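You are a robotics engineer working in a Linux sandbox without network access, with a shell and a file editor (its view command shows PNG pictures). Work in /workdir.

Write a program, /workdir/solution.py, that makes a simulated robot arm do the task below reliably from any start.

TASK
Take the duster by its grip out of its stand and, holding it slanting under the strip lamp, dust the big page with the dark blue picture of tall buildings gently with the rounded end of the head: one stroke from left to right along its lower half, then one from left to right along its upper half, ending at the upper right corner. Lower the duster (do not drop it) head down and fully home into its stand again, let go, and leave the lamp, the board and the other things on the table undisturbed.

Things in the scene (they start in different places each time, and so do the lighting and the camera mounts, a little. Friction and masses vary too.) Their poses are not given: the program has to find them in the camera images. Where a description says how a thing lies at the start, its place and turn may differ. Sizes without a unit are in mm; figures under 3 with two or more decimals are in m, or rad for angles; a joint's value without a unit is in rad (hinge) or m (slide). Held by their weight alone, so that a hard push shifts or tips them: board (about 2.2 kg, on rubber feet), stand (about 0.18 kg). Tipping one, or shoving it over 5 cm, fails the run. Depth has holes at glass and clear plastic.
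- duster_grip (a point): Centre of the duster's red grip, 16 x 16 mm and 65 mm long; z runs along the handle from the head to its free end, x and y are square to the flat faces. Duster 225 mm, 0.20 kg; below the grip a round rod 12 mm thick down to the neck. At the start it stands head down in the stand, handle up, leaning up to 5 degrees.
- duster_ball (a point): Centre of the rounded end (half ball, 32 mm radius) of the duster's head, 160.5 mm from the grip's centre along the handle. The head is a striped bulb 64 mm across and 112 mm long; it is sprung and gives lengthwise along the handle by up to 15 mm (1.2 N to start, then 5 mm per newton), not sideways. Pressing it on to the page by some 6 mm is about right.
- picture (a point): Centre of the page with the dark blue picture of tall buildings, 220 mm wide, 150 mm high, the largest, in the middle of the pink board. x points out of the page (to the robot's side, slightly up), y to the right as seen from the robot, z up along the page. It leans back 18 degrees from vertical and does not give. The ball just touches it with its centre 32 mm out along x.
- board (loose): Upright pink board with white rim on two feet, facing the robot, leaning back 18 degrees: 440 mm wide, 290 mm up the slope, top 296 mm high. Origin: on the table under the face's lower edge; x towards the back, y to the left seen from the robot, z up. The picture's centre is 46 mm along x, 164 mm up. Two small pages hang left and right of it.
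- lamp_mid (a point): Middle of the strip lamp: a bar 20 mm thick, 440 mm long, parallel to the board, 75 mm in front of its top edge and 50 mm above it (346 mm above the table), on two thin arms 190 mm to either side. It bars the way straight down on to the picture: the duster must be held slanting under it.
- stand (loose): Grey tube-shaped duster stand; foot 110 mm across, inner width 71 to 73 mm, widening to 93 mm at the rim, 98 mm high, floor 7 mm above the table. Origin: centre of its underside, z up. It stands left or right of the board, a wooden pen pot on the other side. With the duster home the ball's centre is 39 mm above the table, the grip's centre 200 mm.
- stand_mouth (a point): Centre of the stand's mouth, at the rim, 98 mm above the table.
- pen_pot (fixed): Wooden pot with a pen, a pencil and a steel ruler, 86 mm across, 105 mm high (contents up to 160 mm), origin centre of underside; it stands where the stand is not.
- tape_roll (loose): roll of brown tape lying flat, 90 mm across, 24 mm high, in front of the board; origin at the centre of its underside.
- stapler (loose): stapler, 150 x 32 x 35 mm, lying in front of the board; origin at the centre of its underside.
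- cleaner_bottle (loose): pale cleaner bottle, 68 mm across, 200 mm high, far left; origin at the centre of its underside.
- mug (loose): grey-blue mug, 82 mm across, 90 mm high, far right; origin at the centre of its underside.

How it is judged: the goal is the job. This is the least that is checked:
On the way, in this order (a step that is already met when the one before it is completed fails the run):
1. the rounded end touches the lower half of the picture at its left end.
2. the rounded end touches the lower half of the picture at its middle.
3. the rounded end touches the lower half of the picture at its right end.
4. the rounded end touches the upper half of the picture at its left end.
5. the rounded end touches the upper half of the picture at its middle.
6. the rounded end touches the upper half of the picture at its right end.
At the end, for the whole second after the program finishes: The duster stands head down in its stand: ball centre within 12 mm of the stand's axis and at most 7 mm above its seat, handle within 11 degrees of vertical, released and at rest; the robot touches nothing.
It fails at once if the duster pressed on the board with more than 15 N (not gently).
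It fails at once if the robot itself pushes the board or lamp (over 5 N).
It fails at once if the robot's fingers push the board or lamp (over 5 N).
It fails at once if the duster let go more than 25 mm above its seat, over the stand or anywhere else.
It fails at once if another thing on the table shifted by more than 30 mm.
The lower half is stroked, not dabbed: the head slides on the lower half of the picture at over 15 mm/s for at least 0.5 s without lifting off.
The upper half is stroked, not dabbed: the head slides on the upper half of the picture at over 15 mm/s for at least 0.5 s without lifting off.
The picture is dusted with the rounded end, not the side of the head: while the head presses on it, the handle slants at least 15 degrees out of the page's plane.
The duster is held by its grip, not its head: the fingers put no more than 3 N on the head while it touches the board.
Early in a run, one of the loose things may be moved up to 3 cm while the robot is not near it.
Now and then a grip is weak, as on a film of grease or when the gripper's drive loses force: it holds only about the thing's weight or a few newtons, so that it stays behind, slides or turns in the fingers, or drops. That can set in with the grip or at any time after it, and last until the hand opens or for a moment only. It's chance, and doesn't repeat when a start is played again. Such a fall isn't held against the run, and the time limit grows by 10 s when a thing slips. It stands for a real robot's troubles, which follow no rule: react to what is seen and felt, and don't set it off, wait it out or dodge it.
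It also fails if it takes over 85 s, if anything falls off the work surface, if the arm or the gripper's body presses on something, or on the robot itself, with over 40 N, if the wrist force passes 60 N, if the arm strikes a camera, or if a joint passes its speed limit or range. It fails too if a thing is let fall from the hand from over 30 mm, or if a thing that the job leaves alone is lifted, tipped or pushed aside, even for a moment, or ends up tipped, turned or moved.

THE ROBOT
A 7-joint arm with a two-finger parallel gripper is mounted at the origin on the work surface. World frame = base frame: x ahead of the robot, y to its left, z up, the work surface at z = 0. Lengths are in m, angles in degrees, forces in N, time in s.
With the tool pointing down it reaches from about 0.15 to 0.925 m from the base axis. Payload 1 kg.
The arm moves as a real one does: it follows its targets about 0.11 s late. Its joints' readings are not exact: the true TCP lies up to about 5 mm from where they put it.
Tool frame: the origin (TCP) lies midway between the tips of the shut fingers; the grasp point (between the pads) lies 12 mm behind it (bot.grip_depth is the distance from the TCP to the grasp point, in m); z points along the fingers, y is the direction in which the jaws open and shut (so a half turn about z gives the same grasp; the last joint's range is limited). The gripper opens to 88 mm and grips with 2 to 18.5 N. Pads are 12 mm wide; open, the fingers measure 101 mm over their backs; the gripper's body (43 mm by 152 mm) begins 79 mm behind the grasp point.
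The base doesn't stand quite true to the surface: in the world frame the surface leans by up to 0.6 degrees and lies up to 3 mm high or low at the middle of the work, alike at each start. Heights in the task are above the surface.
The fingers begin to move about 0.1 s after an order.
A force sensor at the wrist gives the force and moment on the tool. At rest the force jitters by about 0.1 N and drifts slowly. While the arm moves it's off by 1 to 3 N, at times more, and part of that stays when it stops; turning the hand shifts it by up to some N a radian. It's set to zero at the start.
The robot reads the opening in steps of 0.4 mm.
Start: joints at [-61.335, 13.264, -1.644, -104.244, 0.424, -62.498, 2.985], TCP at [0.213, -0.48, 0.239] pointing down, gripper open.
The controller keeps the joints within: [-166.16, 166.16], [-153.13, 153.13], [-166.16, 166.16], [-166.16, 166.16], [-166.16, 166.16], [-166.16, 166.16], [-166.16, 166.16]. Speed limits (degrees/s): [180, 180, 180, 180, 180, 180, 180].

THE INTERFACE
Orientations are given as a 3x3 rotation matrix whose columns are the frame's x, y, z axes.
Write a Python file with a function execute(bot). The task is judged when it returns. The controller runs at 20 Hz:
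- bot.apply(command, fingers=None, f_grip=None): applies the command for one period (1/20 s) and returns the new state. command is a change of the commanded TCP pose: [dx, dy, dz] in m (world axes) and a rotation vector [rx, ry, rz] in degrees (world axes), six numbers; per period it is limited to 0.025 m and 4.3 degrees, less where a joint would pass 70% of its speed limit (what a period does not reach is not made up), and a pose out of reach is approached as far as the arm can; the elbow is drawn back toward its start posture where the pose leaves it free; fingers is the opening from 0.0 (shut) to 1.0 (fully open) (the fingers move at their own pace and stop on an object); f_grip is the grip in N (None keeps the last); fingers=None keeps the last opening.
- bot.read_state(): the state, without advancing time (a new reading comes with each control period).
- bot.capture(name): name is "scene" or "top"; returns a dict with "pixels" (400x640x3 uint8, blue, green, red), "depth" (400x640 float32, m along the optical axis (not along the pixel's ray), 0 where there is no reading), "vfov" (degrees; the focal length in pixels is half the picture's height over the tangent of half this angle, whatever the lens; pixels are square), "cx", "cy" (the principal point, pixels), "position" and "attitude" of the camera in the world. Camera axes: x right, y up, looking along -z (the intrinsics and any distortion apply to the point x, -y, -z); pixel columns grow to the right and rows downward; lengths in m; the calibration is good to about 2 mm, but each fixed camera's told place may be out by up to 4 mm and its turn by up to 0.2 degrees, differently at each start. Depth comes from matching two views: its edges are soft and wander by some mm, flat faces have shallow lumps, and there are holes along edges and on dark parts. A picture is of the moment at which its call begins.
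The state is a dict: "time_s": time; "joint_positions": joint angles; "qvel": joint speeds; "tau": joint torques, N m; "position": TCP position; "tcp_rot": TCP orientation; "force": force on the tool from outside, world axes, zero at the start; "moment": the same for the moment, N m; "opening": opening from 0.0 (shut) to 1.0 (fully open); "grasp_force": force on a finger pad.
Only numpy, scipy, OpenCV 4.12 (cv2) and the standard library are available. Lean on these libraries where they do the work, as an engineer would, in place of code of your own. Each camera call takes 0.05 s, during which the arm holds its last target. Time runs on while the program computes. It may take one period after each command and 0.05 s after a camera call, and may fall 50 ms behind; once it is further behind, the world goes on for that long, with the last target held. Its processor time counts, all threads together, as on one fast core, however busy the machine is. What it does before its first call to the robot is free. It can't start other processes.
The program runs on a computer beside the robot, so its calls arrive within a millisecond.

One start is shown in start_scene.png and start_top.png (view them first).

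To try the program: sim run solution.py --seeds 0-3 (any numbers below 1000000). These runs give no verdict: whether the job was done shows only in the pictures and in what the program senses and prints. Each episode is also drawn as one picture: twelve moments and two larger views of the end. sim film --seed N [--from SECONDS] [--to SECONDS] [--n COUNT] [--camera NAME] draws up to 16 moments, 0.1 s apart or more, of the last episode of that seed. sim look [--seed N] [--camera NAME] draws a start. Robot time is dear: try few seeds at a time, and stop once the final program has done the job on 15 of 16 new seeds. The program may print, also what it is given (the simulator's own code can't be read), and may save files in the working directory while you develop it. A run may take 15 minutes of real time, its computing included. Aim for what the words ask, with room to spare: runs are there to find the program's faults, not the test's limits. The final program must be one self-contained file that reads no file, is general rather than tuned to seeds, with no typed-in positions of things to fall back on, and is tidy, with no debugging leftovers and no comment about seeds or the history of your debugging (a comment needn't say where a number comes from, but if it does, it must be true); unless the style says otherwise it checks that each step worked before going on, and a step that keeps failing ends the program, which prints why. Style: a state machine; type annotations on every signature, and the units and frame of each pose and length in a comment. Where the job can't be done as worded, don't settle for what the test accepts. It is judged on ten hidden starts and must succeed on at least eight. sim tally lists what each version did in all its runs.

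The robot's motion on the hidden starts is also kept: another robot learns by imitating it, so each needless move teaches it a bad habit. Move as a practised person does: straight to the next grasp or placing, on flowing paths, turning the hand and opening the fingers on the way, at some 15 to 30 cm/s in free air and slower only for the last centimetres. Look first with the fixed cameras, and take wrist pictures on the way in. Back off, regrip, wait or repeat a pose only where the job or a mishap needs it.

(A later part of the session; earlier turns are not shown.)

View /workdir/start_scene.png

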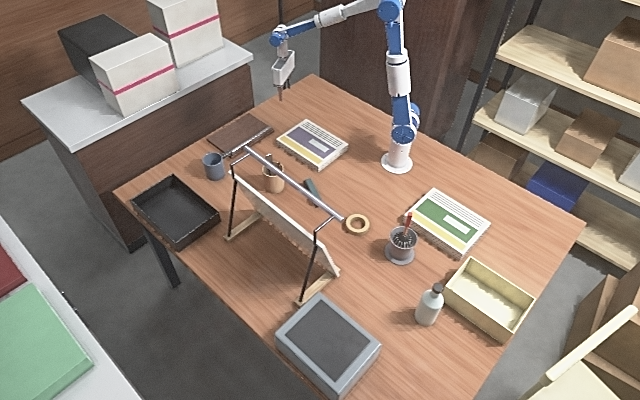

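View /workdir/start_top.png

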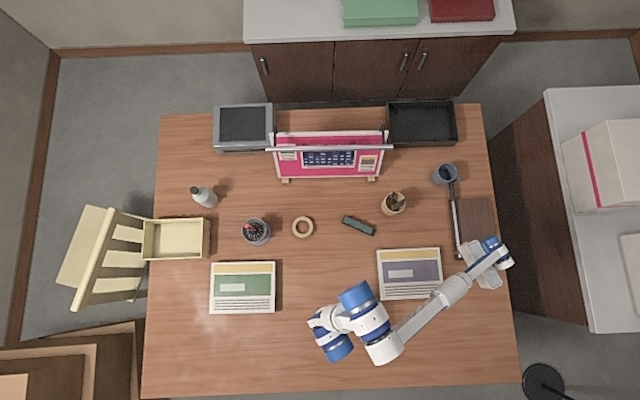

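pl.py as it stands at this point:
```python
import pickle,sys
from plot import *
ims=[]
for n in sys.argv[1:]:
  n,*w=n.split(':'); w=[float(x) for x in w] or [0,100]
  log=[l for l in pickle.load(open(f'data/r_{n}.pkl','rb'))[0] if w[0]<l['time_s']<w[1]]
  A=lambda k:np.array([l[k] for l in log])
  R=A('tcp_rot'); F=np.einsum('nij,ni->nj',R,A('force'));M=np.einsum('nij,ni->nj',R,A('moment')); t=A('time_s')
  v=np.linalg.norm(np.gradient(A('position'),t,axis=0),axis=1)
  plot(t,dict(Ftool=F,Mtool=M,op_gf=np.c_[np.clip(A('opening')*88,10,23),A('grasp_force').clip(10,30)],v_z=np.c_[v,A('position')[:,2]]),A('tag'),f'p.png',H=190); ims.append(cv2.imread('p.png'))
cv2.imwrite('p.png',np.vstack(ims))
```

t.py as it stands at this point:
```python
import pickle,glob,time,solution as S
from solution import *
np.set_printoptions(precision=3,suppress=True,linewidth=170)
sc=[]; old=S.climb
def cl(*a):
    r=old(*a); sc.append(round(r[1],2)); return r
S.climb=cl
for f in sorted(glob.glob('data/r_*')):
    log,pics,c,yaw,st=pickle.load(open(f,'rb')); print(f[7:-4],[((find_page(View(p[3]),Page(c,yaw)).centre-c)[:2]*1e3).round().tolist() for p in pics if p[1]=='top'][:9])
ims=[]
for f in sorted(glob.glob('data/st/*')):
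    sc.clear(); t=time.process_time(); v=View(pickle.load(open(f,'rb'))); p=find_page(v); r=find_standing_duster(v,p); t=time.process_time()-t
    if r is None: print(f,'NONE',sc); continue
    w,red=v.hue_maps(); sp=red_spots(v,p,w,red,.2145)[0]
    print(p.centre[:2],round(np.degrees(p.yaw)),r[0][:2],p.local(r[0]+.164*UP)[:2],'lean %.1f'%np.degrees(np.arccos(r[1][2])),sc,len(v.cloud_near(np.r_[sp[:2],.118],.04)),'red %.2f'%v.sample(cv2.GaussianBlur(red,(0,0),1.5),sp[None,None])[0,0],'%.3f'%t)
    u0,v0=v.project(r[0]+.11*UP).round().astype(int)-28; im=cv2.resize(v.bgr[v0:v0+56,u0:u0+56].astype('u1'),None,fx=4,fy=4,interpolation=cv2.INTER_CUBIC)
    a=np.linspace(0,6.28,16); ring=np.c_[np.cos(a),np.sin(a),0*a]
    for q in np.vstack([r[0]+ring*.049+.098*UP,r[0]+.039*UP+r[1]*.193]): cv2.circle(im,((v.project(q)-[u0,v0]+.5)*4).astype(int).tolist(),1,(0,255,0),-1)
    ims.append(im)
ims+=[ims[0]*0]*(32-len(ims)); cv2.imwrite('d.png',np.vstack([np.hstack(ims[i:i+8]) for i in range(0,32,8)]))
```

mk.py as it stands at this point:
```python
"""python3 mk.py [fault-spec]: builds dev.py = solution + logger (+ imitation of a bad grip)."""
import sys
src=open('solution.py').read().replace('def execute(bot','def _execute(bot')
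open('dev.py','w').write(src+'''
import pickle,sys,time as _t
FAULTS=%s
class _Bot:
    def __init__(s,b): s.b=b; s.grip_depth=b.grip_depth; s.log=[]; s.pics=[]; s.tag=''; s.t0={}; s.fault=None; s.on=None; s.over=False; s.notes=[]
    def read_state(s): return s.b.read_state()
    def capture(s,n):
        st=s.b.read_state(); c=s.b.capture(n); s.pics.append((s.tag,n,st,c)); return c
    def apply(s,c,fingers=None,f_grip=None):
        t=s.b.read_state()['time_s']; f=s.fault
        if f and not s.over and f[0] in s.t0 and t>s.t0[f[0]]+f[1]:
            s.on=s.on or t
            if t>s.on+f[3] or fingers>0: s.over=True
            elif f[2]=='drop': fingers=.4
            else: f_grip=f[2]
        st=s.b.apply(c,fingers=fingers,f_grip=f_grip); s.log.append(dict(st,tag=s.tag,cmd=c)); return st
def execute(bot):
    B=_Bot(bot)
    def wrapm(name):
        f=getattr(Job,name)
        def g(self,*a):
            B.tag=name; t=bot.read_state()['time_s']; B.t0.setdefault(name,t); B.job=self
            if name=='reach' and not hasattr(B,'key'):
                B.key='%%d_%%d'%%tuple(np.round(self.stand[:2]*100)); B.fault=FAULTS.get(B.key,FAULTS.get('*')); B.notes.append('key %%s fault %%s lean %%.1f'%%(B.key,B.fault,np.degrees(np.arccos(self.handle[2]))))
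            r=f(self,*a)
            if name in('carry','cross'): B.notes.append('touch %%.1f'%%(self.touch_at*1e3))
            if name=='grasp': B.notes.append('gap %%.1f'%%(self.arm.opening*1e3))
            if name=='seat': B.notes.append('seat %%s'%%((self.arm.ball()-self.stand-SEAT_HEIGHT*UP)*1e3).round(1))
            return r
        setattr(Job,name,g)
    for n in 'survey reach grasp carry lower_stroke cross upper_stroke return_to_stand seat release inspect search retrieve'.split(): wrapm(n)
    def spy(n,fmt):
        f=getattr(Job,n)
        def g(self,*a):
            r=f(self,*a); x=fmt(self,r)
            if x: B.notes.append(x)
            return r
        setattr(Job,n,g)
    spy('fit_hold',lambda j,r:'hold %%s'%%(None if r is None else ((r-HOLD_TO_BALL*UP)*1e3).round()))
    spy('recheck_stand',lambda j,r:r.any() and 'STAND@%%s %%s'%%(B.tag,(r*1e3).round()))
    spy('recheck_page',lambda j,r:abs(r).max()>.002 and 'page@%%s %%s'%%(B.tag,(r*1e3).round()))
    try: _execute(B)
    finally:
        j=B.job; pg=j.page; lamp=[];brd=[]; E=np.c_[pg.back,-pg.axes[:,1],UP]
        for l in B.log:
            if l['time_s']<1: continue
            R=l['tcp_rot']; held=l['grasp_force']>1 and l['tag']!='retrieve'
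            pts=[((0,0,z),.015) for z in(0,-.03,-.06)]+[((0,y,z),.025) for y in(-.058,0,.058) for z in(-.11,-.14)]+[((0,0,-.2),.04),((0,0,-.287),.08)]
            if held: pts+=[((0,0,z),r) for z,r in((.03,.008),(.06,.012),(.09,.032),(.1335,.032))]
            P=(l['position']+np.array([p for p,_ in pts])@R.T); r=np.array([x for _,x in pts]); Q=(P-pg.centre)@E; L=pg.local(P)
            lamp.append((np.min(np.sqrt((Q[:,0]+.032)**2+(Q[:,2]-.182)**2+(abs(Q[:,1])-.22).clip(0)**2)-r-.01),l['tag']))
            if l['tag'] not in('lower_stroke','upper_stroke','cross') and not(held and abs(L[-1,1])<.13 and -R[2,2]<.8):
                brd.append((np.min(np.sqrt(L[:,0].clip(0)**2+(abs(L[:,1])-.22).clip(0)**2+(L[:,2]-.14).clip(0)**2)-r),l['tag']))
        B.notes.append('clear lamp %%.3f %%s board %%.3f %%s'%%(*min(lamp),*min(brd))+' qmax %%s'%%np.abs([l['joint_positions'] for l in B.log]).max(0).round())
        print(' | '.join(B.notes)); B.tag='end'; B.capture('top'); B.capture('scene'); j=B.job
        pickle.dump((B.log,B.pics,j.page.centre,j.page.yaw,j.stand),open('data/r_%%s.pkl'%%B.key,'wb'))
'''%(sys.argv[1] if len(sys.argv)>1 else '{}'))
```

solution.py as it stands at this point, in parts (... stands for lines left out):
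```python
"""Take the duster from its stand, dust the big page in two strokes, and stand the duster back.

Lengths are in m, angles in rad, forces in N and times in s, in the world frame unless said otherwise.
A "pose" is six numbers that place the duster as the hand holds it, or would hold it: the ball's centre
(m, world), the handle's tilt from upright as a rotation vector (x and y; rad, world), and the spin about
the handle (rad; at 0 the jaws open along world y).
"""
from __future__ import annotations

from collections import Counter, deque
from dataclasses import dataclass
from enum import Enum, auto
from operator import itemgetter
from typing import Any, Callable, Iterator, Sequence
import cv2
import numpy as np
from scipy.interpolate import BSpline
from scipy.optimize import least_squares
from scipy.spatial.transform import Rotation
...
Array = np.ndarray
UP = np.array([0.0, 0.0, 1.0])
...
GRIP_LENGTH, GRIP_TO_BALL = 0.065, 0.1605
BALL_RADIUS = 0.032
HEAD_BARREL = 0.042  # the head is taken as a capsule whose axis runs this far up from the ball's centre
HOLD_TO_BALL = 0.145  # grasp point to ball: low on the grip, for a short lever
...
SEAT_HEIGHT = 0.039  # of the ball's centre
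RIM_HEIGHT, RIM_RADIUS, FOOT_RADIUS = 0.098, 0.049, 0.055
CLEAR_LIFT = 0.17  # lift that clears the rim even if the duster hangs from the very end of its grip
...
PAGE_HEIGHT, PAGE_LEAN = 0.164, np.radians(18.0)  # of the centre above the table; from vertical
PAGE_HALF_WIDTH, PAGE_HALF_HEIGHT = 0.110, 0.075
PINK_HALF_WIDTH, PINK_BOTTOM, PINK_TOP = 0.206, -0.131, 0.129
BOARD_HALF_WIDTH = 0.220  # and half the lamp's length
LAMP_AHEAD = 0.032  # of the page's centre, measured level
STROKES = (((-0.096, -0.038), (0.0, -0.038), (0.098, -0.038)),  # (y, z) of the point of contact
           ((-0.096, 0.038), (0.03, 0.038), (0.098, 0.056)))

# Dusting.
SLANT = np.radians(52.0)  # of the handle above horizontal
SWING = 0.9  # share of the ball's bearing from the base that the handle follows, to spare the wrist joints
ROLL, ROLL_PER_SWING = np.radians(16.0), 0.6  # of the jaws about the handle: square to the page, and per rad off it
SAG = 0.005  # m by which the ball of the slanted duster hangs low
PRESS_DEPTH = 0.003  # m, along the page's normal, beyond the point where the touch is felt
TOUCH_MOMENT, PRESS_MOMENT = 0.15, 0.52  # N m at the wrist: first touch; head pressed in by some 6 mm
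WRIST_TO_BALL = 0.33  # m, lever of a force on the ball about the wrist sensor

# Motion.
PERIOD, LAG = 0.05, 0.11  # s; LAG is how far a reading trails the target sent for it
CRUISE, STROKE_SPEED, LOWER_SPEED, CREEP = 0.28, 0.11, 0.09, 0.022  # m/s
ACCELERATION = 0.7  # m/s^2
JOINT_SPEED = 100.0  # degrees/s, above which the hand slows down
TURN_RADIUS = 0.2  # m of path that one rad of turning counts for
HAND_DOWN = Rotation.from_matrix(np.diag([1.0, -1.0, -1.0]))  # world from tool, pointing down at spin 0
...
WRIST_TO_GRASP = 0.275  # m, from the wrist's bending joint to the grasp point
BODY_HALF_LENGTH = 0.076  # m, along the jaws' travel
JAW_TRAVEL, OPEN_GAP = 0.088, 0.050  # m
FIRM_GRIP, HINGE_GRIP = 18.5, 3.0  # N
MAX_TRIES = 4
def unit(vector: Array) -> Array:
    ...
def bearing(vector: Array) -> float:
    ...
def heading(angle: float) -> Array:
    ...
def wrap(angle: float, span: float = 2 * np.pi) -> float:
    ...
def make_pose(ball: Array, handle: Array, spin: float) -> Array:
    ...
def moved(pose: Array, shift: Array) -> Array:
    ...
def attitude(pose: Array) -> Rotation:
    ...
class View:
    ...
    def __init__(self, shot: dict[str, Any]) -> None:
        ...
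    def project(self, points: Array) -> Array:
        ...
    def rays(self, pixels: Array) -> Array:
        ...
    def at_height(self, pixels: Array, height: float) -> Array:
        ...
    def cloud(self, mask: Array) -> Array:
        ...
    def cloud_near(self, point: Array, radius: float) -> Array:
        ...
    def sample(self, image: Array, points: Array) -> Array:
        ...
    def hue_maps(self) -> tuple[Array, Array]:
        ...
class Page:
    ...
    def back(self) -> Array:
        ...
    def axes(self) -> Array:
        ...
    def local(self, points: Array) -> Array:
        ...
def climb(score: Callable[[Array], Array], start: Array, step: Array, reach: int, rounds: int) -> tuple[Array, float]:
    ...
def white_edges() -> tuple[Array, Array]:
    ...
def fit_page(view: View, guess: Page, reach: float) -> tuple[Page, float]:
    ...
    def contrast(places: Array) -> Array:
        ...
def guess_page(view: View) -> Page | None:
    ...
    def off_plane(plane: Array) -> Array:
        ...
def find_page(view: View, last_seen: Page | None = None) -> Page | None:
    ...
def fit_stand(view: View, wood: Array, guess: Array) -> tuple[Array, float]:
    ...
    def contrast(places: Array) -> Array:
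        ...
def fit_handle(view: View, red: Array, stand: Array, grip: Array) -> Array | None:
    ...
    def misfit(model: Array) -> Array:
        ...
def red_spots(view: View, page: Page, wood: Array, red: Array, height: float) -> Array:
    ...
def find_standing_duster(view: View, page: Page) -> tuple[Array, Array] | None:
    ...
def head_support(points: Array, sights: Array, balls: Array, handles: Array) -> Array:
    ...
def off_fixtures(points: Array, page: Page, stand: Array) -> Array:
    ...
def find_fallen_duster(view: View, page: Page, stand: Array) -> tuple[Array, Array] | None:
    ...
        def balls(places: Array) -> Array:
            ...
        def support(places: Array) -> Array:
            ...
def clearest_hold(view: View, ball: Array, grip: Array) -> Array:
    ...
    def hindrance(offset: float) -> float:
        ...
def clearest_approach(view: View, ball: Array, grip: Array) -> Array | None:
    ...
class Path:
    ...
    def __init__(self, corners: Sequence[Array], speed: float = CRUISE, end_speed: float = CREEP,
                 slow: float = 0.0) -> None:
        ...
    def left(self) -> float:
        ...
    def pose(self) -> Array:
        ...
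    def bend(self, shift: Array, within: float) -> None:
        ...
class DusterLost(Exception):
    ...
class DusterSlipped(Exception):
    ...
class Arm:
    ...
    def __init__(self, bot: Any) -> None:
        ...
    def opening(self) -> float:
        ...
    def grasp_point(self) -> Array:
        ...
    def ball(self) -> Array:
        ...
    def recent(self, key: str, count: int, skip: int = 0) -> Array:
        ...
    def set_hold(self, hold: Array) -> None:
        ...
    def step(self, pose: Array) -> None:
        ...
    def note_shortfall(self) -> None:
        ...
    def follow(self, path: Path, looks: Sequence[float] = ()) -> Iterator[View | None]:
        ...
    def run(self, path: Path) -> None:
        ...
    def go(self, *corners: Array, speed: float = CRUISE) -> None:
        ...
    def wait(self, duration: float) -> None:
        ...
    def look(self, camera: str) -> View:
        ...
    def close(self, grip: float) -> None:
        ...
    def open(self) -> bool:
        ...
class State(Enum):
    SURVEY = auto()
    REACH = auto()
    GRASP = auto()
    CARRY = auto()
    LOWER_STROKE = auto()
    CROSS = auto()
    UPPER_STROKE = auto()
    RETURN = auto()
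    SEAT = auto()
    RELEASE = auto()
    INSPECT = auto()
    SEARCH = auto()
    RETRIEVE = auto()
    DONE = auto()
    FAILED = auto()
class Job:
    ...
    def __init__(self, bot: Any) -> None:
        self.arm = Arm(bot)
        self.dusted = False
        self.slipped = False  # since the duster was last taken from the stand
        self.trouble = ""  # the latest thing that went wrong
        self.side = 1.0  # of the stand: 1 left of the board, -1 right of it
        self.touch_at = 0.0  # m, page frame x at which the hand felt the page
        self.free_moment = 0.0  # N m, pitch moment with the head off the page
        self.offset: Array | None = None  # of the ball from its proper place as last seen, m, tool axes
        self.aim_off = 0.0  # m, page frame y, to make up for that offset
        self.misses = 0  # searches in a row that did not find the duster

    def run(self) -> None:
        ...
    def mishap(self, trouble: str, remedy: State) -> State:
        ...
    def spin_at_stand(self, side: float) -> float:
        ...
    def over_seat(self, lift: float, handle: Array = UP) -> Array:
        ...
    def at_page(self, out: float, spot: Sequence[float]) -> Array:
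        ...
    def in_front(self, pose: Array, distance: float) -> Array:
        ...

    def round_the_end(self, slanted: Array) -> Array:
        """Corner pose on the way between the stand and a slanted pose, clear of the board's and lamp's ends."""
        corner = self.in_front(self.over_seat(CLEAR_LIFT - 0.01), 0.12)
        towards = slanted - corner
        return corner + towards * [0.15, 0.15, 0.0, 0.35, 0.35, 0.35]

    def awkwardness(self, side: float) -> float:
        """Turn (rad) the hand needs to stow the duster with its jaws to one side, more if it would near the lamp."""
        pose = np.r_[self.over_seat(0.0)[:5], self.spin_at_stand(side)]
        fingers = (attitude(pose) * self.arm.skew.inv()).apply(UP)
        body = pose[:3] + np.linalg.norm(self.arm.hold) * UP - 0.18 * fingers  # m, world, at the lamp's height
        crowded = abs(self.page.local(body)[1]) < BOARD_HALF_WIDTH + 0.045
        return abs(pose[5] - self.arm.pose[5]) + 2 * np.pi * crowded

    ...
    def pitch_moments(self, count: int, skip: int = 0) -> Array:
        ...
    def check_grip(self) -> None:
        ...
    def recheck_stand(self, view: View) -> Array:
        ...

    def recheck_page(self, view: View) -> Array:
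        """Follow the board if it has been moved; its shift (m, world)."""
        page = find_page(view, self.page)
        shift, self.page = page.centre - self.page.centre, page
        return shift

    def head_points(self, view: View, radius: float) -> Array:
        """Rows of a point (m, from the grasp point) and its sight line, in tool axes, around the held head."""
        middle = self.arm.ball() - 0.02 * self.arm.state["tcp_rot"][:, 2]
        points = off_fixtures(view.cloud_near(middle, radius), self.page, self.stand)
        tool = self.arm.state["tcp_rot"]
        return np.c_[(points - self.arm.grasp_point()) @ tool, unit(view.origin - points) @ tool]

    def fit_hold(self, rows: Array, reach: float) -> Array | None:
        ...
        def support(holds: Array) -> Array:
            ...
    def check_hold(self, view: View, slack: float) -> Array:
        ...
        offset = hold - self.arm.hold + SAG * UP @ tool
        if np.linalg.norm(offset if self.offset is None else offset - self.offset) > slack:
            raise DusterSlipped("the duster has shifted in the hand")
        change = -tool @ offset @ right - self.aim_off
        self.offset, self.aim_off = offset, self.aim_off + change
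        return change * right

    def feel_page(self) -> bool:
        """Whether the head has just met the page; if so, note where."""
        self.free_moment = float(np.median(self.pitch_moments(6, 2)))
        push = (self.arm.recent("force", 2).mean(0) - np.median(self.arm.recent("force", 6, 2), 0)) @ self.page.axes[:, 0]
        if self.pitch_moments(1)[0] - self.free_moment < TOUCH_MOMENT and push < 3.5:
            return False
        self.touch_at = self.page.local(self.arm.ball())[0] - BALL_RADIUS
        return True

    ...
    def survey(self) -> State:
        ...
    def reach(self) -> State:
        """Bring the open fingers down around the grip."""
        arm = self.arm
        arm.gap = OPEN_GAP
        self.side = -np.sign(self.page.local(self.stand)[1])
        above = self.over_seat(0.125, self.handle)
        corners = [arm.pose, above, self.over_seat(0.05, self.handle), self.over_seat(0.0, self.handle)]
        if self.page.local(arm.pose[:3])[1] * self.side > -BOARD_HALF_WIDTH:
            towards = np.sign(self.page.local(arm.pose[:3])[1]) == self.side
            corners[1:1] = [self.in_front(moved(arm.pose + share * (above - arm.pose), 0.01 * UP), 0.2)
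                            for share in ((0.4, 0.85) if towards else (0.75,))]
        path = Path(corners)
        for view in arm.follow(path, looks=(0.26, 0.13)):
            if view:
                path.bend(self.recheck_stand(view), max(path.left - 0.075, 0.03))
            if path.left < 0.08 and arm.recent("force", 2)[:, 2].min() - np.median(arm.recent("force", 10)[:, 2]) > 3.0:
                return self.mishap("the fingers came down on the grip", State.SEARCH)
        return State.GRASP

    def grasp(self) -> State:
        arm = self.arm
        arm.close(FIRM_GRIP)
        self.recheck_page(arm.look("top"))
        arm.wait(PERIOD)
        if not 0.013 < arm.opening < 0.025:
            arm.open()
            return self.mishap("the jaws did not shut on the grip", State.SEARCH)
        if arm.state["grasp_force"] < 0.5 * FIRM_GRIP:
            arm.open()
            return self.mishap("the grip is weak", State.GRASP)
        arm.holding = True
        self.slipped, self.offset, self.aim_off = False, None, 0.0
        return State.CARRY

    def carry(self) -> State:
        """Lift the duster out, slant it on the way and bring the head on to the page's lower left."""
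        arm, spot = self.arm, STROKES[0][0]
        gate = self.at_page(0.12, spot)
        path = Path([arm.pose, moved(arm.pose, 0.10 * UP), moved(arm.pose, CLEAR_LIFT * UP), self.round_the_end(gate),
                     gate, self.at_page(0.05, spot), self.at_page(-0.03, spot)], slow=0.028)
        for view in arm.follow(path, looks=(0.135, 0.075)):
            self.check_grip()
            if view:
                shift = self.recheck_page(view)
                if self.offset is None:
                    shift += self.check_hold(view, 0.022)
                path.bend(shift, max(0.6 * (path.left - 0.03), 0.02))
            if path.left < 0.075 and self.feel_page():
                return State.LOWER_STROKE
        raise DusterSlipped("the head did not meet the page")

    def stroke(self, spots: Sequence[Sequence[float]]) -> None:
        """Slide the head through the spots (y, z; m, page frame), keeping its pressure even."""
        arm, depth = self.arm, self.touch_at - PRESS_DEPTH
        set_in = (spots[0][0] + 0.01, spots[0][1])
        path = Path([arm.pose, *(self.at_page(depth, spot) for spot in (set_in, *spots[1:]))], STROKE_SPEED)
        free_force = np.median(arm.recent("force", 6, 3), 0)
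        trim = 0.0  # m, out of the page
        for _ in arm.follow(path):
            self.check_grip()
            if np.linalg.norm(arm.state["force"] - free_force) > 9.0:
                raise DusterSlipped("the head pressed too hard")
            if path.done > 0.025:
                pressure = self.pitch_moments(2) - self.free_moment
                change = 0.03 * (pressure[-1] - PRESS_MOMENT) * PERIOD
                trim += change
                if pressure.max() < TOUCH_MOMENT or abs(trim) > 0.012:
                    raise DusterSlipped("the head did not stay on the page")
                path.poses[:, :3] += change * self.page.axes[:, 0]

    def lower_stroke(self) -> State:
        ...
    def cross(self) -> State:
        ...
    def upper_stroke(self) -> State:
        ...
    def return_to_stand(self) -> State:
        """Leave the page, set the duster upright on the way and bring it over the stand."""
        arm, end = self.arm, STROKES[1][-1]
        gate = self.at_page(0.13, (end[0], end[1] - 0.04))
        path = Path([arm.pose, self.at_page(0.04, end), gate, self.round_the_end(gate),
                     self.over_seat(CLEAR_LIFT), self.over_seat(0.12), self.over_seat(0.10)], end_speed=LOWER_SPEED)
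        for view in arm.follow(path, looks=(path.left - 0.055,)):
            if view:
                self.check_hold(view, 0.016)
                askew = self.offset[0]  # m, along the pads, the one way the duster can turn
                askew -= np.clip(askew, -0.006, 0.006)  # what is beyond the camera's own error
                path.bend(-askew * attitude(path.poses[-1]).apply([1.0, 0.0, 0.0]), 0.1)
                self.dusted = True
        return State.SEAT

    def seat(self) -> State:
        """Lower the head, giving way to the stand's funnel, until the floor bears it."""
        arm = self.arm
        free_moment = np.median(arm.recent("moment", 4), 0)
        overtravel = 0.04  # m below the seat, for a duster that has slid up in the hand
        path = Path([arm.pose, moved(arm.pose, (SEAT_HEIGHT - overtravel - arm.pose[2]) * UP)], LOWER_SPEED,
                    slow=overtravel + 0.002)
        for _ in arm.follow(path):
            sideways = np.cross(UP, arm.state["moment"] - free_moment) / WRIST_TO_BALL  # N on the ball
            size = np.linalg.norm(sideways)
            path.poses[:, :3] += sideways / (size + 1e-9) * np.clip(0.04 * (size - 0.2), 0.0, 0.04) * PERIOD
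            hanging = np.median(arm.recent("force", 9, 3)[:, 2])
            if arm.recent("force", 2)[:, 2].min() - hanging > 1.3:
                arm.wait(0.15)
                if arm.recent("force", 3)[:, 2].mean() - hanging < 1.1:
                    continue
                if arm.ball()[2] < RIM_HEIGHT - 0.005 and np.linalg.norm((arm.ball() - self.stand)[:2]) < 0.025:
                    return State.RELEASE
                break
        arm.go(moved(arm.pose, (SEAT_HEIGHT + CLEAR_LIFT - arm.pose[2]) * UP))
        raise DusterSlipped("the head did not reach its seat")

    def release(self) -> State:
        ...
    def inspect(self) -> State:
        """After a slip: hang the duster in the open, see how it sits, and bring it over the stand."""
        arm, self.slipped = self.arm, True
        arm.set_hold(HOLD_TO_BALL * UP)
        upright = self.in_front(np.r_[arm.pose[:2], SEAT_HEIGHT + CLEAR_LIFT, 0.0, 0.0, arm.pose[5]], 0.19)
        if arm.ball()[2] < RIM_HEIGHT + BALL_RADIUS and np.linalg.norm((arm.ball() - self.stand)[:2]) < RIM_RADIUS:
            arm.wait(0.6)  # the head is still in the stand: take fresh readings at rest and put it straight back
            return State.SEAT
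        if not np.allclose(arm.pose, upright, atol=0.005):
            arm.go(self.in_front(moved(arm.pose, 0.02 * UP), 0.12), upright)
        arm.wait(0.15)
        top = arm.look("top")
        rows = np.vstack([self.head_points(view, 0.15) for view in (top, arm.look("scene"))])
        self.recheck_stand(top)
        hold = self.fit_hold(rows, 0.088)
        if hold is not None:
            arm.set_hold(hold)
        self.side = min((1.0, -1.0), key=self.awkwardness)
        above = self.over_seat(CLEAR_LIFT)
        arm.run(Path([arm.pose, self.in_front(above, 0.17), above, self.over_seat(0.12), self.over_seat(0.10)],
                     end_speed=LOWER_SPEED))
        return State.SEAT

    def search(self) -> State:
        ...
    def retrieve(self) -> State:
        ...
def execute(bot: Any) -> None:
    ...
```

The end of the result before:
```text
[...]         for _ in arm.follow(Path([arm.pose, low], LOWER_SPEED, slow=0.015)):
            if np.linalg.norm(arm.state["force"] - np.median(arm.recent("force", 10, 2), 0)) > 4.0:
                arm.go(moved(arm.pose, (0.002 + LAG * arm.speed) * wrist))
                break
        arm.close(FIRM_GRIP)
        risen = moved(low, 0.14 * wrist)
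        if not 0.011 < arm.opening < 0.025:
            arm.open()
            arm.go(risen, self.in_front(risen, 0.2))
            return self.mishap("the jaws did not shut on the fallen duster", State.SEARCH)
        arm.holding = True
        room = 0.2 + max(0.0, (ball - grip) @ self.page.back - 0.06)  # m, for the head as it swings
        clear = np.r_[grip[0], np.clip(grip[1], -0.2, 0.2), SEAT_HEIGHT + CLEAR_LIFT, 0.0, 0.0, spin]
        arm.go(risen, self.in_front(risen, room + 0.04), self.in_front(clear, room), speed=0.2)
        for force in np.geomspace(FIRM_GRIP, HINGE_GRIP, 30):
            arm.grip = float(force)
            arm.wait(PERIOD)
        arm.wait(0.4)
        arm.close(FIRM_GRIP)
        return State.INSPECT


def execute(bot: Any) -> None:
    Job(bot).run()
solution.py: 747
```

```bash
cd /workdir; python3 pl.py 45_29:12:26 45_-30:2:14
```

View /workdir/p.png

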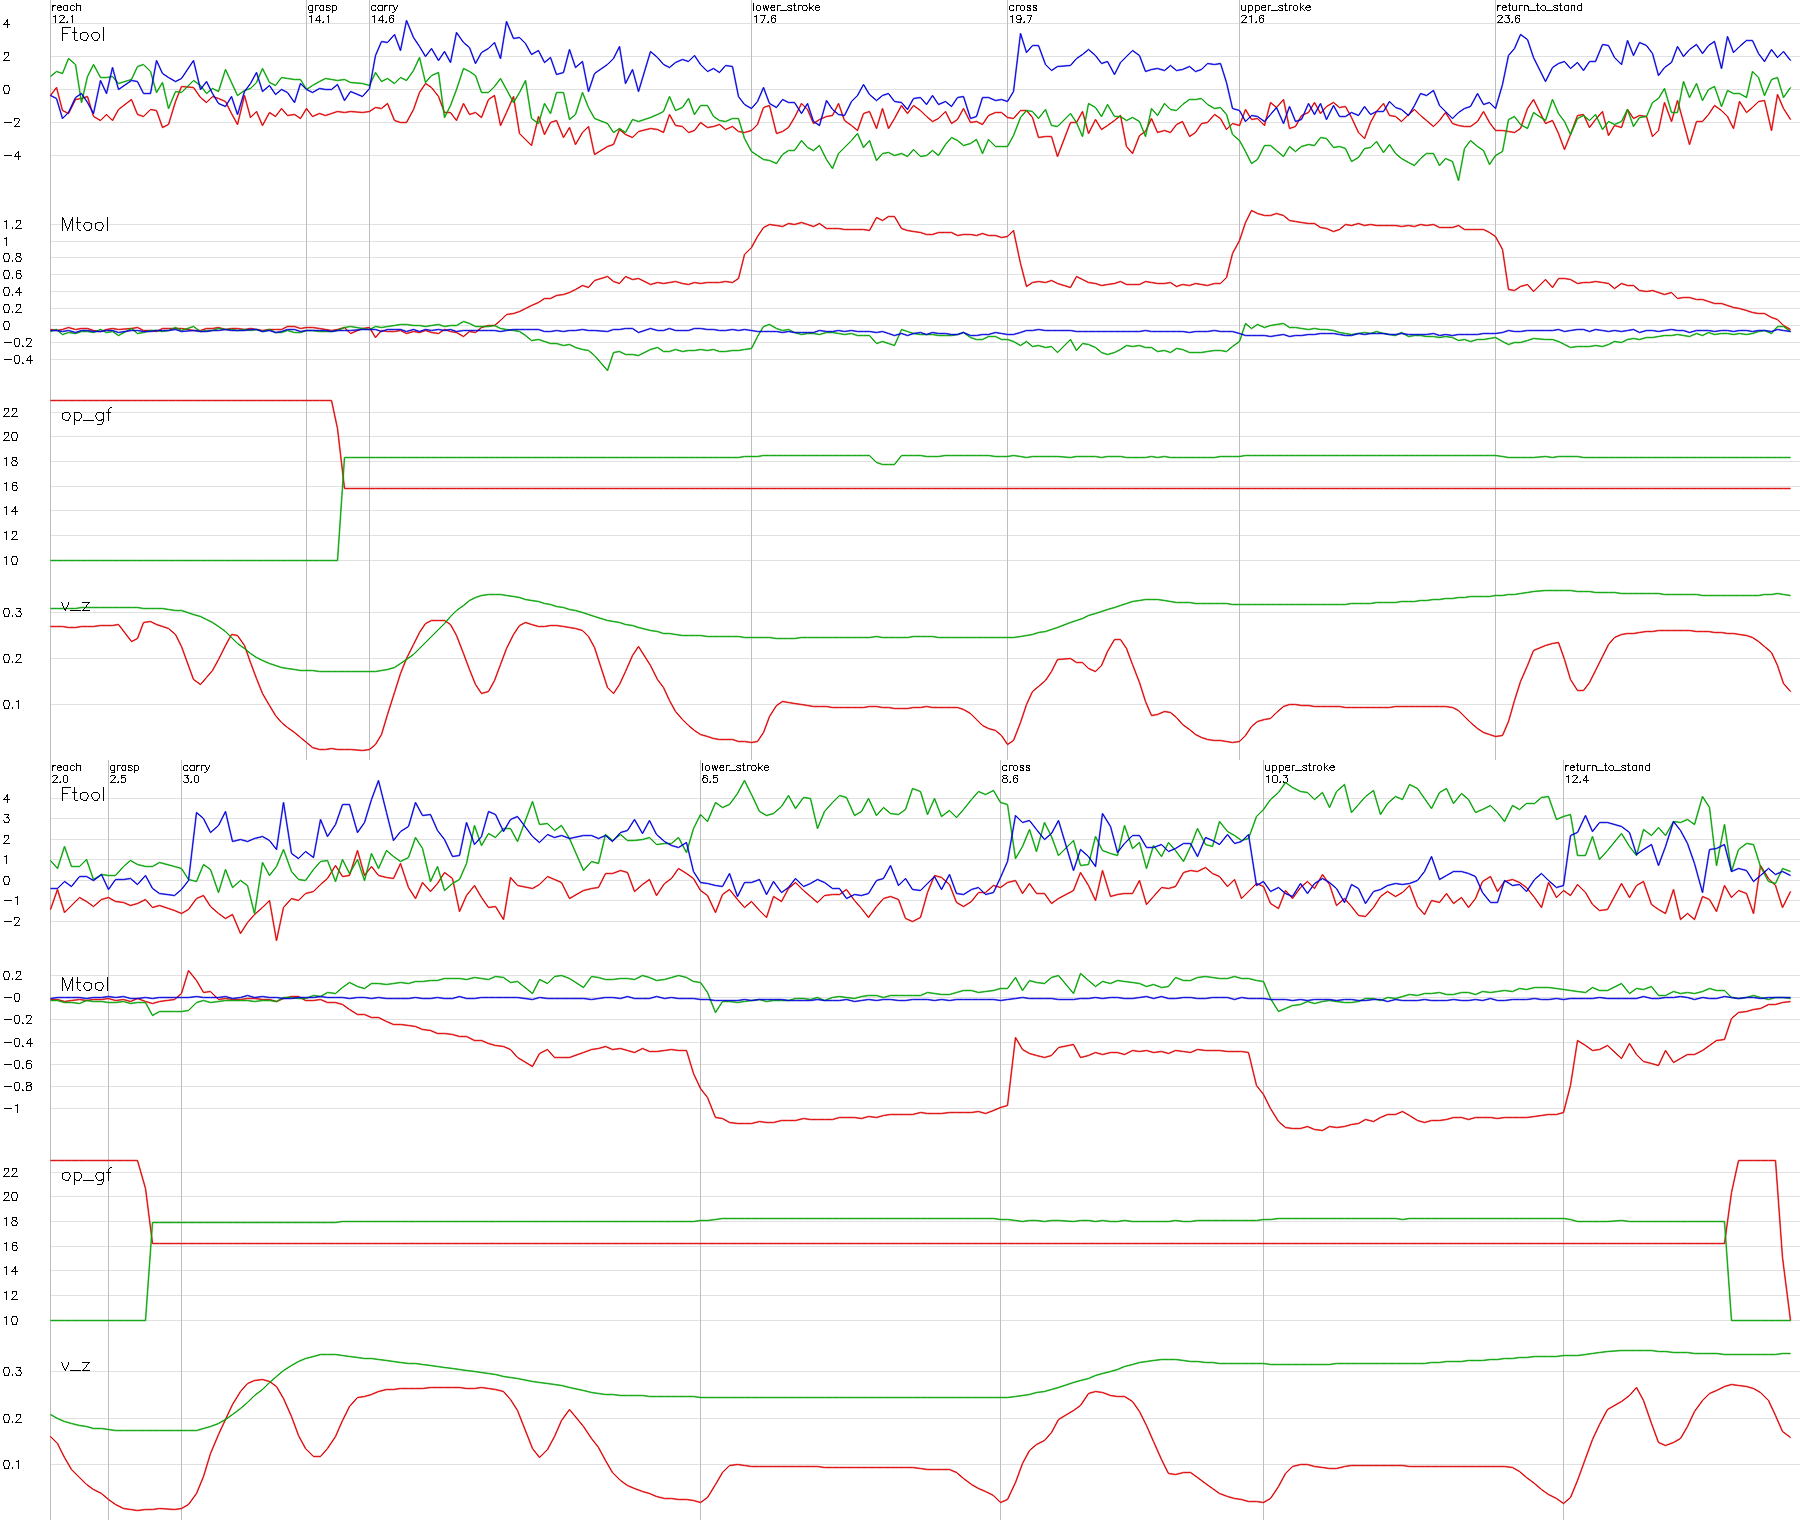

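```bash
cd /workdir; cat > t.py <<'E'
import pickle
from solution import *
np.set_printoptions(precision=0,suppress=True,linewidth=170)
for n in (432,364,360,287):
  log,pics,c,yaw,st,g=pickle.load(open(f'data/e2_{n}.pkl','rb')); pg=Page(c,yaw); o=[]
  for i in (3,4,5,6,7):
    s,a,b=pics[i]; v=View(a); R=s['tcp_rot']; g=s['position']-.0115*R[:,2]; P=off_fixtures(v.cloud_near(g+R[:,2]*.125,.09),pg,st)
    h,sc=climb(lambda H:head_support((P-g)@R,unit(v.origin-P)@R,H,-unit(H)),UP*.145,np.full(3,.011),3,4); o.append(np.r_[(h-UP*.145)*1e3,sc])
  print(*o)
E
python3 t.py
```

```text
[  8.   4.   7. 180.] [  8.   8.   0. 149.] [  8.   3.   3. 172.] [12.  7. -1. 92.] [ 11.   4.   4. 203.]
[  6.   6.  -1. 160.] [  3.  10.   3. 159.] [  0.   6.   1. 165.] [ 4. 15. -4. 80.] [  4.   8.   1. 194.]
[  6.  -3.   8. 159.] [ -3.   0.   7. 164.] [  3.   3.   8. 111.] [-3.  7. -3. 68.] [ -1.   1.   3. 139.]
[ -3.  -6.  -3. 190.] [  3. -12.  -7. 151.] [ -1.  -7.   0. 155.] [  4. -10.  -3.  88.] [  0. -10.   0. 181.]
```

```bash
cd /workdir; python3 - <<'E'
s=open('solution.py').read()
def rep(a,b):
    global s
    assert s.count(a)==1,a
    s=s.replace(a,b)
def between(a,b,new):
    global s
    i=s.index(a); j=s.index(b,i); s=s[:i]+new+s[j:]
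between("    def head_points(","    def feel_page",'''    def fit_hold(self, views: Sequence[View], guess: Array, reach: float) -> Array | None:
        """The hold that pictures of this moment show, within reach (m) of a guess (m, tool axes)."""
        tool, origin = self.arm.state["tcp_rot"], self.arm.grasp_point()
        middle = origin + tool @ (guess - HEAD_BARREL / 2 * unit(guess))
        clouds = [off_fixtures(view.cloud_near(middle, reach + 0.06), self.page, self.stand) for view in views]
        points = ((np.vstack(clouds) - origin) @ tool).astype(np.float32)
        sights = np.vstack([unit(view.origin - cloud) @ tool for view, cloud in zip(views, clouds)]).astype(np.float32)

        def support(holds: Array) -> Array:
            holds = holds.astype(np.float32)
            possible = np.linalg.norm(holds, axis=1) > HOLD_TO_BALL - 0.04
            return head_support(points, sights, holds, -unit(holds)) * possible

        hold, score = climb(support, guess, np.full(3, 0.011), round(reach / 0.011), 4)
        return hold if score > 45 else None

    def see_offset(self, view: View) -> Array | None:
        """Offset of the slanted duster's ball from its proper place (m, tool axes)."""
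        hold = self.fit_hold([view], self.arm.hold + self.offset, 0.033)
        return None if hold is None else hold - self.arm.hold + SAG * UP @ self.arm.state["tcp_rot"]

    def take_aim(self, offset: Array) -> Array:
        """Allow for an offset of the ball (m, tool axes) in the strokes; the change of aim (m, world)."""
        right = self.page.axes[:, 1]
        change = -self.arm.state["tcp_rot"] @ offset @ right - self.aim_off
        self.offset, self.aim_off = offset, self.aim_off + change
        return change * right

    def check_hold(self, view: View, slack: float) -> Array:
        """See that the ball has shifted by less than slack (m) since last seen; the change of aim (m, world)."""
        offset = self.see_offset(view)
        if offset is None or np.linalg.norm(offset - self.offset) > slack or np.linalg.norm(offset) > MAX_OFFSET:
            raise DusterSlipped("the duster has shifted in the hand")
        return self.take_aim(offset)

''')
rep("SAG = 0.005","MAX_OFFSET = 0.04  # m that the ball may be out of its place in the hand before the duster is gripped anew\nSAG = 0.005")
rep("self.offset: Array | None = None  #","self.offset = np.zeros(3)  #")
rep("= False, None, 0.0","= False, np.zeros(3), 0.0")
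rep('''                if self.offset is None:
''','''                if path.left > 0.1:
''')
rep('''        push = (self.arm.recent("force", 2).mean(0) - np.median(self.arm.recent("force", 6, 2), 0)) @ self.page.axes[:, 0]
        if self.pitch_moments(1)[0] - self.free_moment < TOUCH_MOMENT and push < 3.5:
''','''        push = self.arm.recent("force", 2).mean(0) - np.median(self.arm.recent("force", 6, 2), 0)
        if self.pitch_moments(1)[0] - self.free_moment < TOUCH_MOMENT and push @ self.page.axes[:, 0] < 3.5:
''')
rep('''        for _ in arm.follow(path):
            self.check_grip()
            if np.linalg.norm(arm.state["force"] - free_force)''','''        for view in arm.follow(path, looks=(0.05,)):
            self.check_grip()
            offset = self.see_offset(view) if view else None
            if offset is not None and abs(offset[0] - self.offset[0]) > 0.01 and abs(offset[0]) < MAX_OFFSET:
                path.bend(self.take_aim(np.r_[offset[0], self.offset[1:]]), path.left)  # the ball has lagged
            if np.linalg.norm(arm.state["force"] - free_force)''')
between("        path = Path([arm.pose, self.at_page(0.04, end), gate","    def seat(",'''        onward = [gate, self.round_the_end(gate), *self.down_to_stand()]
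        path = Path([arm.pose, self.at_page(0.04, end), *onward], end_speed=LOWER_SPEED)
        for view in arm.follow(path, looks=(path.left - 0.055,)):
            if view:
                self.check_hold(view, 0.017)
                self.dusted = True
                if abs(self.offset[0]) > 0.011:  # turned between the pads: lean the hand to bring it upright
                    arm.set_hold(arm.hold + self.offset * [1.0, 0.0, 0.0])
                    if self.crowds_lamp(self.side):
                        raise DusterSlipped("the duster has turned in the hand")
                    arm.run(Path([arm.pose, *onward], end_speed=LOWER_SPEED))
                    break
        return State.SEAT

''')
between("    def awkwardness(","    # Senses.",'''    def down_to_stand(self) -> list[Array]:
        """Corner poses that end upright, moving straight down, with the head just over the rim."""
        return [self.over_seat(lift) for lift in (CLEAR_LIFT, 0.12, 0.10)]

    def crowds_lamp(self, side: float) -> bool:
        """Whether a hand that holds the duster askew would lean close to the lamp in seating it."""
        pose = np.r_[self.over_seat(0.0)[:5], self.spin_at_stand(side)]
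        fingers = (attitude(pose) * self.arm.skew.inv()).apply(UP)
        body = pose[:3] + np.linalg.norm(self.arm.hold) * UP - 0.18 * fingers  # m, world, at the lamp's height
        beside = abs(self.page.local(body)[1]) - BOARD_HALF_WIDTH
        ahead = (self.page.centre - body) @ self.page.back - LAMP_AHEAD
        return beside < 0.045 and ahead < BODY_HALF_LENGTH + 0.03

''')
between('''        top = arm.look("top")
        rows''',"        return State.SEAT\n\n    def search",'''        views = [arm.look("top"), arm.look("scene")]
        self.recheck_stand(views[0])
        hold = self.fit_hold(views, arm.hold, 0.088)
        if hold is not None:
            arm.set_hold(hold)
        _, _, self.side = min((self.crowds_lamp(side), abs(self.spin_at_stand(side) - arm.pose[5]), side)
                              for side in (1.0, -1.0))
        corners = self.down_to_stand()
        arm.run(Path([arm.pose, self.in_front(corners[0], 0.17), *corners], end_speed=LOWER_SPEED))
''')
rep('''        if self.page.local(arm.pose[:3])[1] * self.side > -BOARD_HALF_WIDTH:
            towards = np.sign(self.page.local(arm.pose[:3])[1]) == self.side
            corners[1:1] = [self.in_front(moved(arm.pose + share * (above - arm.pose), 0.01 * UP), 0.2)
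                            for share in ((0.4, 0.85) if towards else (0.75,))]
''','''        hand_aside = -self.side * self.page.local(arm.pose[:3])[1]  # m from the board's middle towards the stand
        if hand_aside < BOARD_HALF_WIDTH:  # the way leads past the lamp: keep in front of it
            corners[1:1] = [self.in_front(moved(arm.pose + share * (above - arm.pose), 0.01 * UP), 0.2)
                            for share in ((0.4, 0.85) if hand_aside < 0.0 else (0.75,))]
''')
rep("self.side = 1.0  # of the stand: 1 left of the board, -1 right of it","self.side = 1.0  # which of the two grasps a half turn apart is used: as a rule 1 for a stand on the left")
rep("the handle (rad; at 0 the jaws open along world y).\n","the handle (rad; at 0 the jaws open along world y). A \"hold\" is where the ball's centre lies in the hand\n(m, tool axes, from the grasp point).\n")
open('solution.py','w').write(s)
E
sed -i "s/spy('recheck_stand'/spy('take_aim',lambda j,r:'stroke' in B.tag and 'LAG %%s'%%(r*1e3).round())\n    spy('recheck_stand'/" mk.py
awk 'length>120{print FILENAME": "FNR}' solution.py; rm data/r_*; python3 mk.py "{'53_27':('upper_stroke',.5,5.0,.15),'45_-39':('lower_stroke',.4,5.0,.15)}"; sed -i 's/< 0.5 \* FIRM_GRIP:\(.*\)/< 0.1 * FIRM_GRIP:/' dev.py; sim run dev.py --seeds 3 | grep -v drawn; sim run dev.py --seeds 6 | grep -v drawn;  sim run dev.py --seeds 18-19 | grep -v drawn
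```

```text
seed 3: ran (18.7 s)
  peaks (forces smoothed over 0.04 s; joint_speed as a share of its limit): {'wrist_N': 3.93, 'joint_speed': 0.4}
  printed:
    The page is dusted and the duster is back in its stand.
    key 45_-39 fault ('lower_stroke', 0.4, 5.0, 0.15) lean 0.7 | page@grasp [21. -8.  0.] | gap 20.7 | hold [7. 6. 3.] | touch -5.2 | hold [ 0. 10. -3.] | hold [2. 7. 3.] | touch -6.5 | hold [ 4.  9. -5.] | hold [-0.  7.  0.] | seat [ 2.  -2.2 -2.8] | clear lamp 0.030 return_to_stand board 0.105 carry qmax [ 61.  31.  32. 142.  26.  75. 115.]
1 run
seed 6: ran (20.8 s)
  peaks (forces smoothed over 0.04 s; joint_speed as a share of its limit): {'wrist_N': 3.87, 'joint_speed': 0.33}
  printed:
    The page is dusted and the duster is back in its stand.
    key 53_27 fault ('upper_stroke', 0.5, 5.0, 0.15) lean 0.1 | page@grasp [24. -3.  0.] | gap 19.6 | hold [ 0. -8.  1.] | touch -8.9 | hold [ 2. -7. -4.] | hold [ 1. -7. -3.] | touch -8.5 | hold [ 4. -9. -8.] | hold [ 3. -5. -4.] | seat [ 2.1 -2.6 -2.7] | clear lamp 0.029 return_to_stand board 0.112 carry qmax [ 61.  23.  26. 129.  14.  74.  76.]
1 run
seed 18: ran (20.7 s)
  peaks (forces smoothed over 0.04 s; joint_speed as a share of its limit): {'wrist_N': 3.74, 'joint_speed': 0.33}
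  printed:
    The page is dusted and the duster is back in its stand.
    key 51_27 fault None lean 0.4 | page@grasp [ 3. 30.  0.] | gap 21.1 | hold [ 1. -6.  0.] | touch -7.6 | hold [-2. -4.  0.] | hold [-3. -4.  0.] | touch -7.2 | hold [ 0. -5.  2.] | hold [-5. -4.  2.] | seat [ 0.6  0.  -2.7] | clear lamp 0.029 return_to_stand board 0.072 release qmax [ 61.  23.  25. 138.  18.  74.  67.]
seed 19: ran (21.45 s)
  peaks (forces smoothed over 0.04 s; joint_speed as a share of its limit): {'wrist_N': 4.03, 'joint_speed': 0.27}
  printed:
    The page is dusted and the duster is back in its stand.
    key 37_40 fault None lean 1.0 | page@grasp [19. 13.  0.] | gap 20.0 | hold [-1. -1. -1.] | touch -7.4 | hold [12. -4. -7.] | LAG [ -2. -14.   0.] | hold [12. -3. -4.] | touch -8.0 | hold [ 10. -10. -11.] | hold [16. -6. -4.] | seat [ 0.4 -0.1 -4.1] | clear lamp 0.031 upper_stroke board 0.093 return_to_stand qmax [ 61.  33.  37. 142.  27.  80.  59.]
2 run
```

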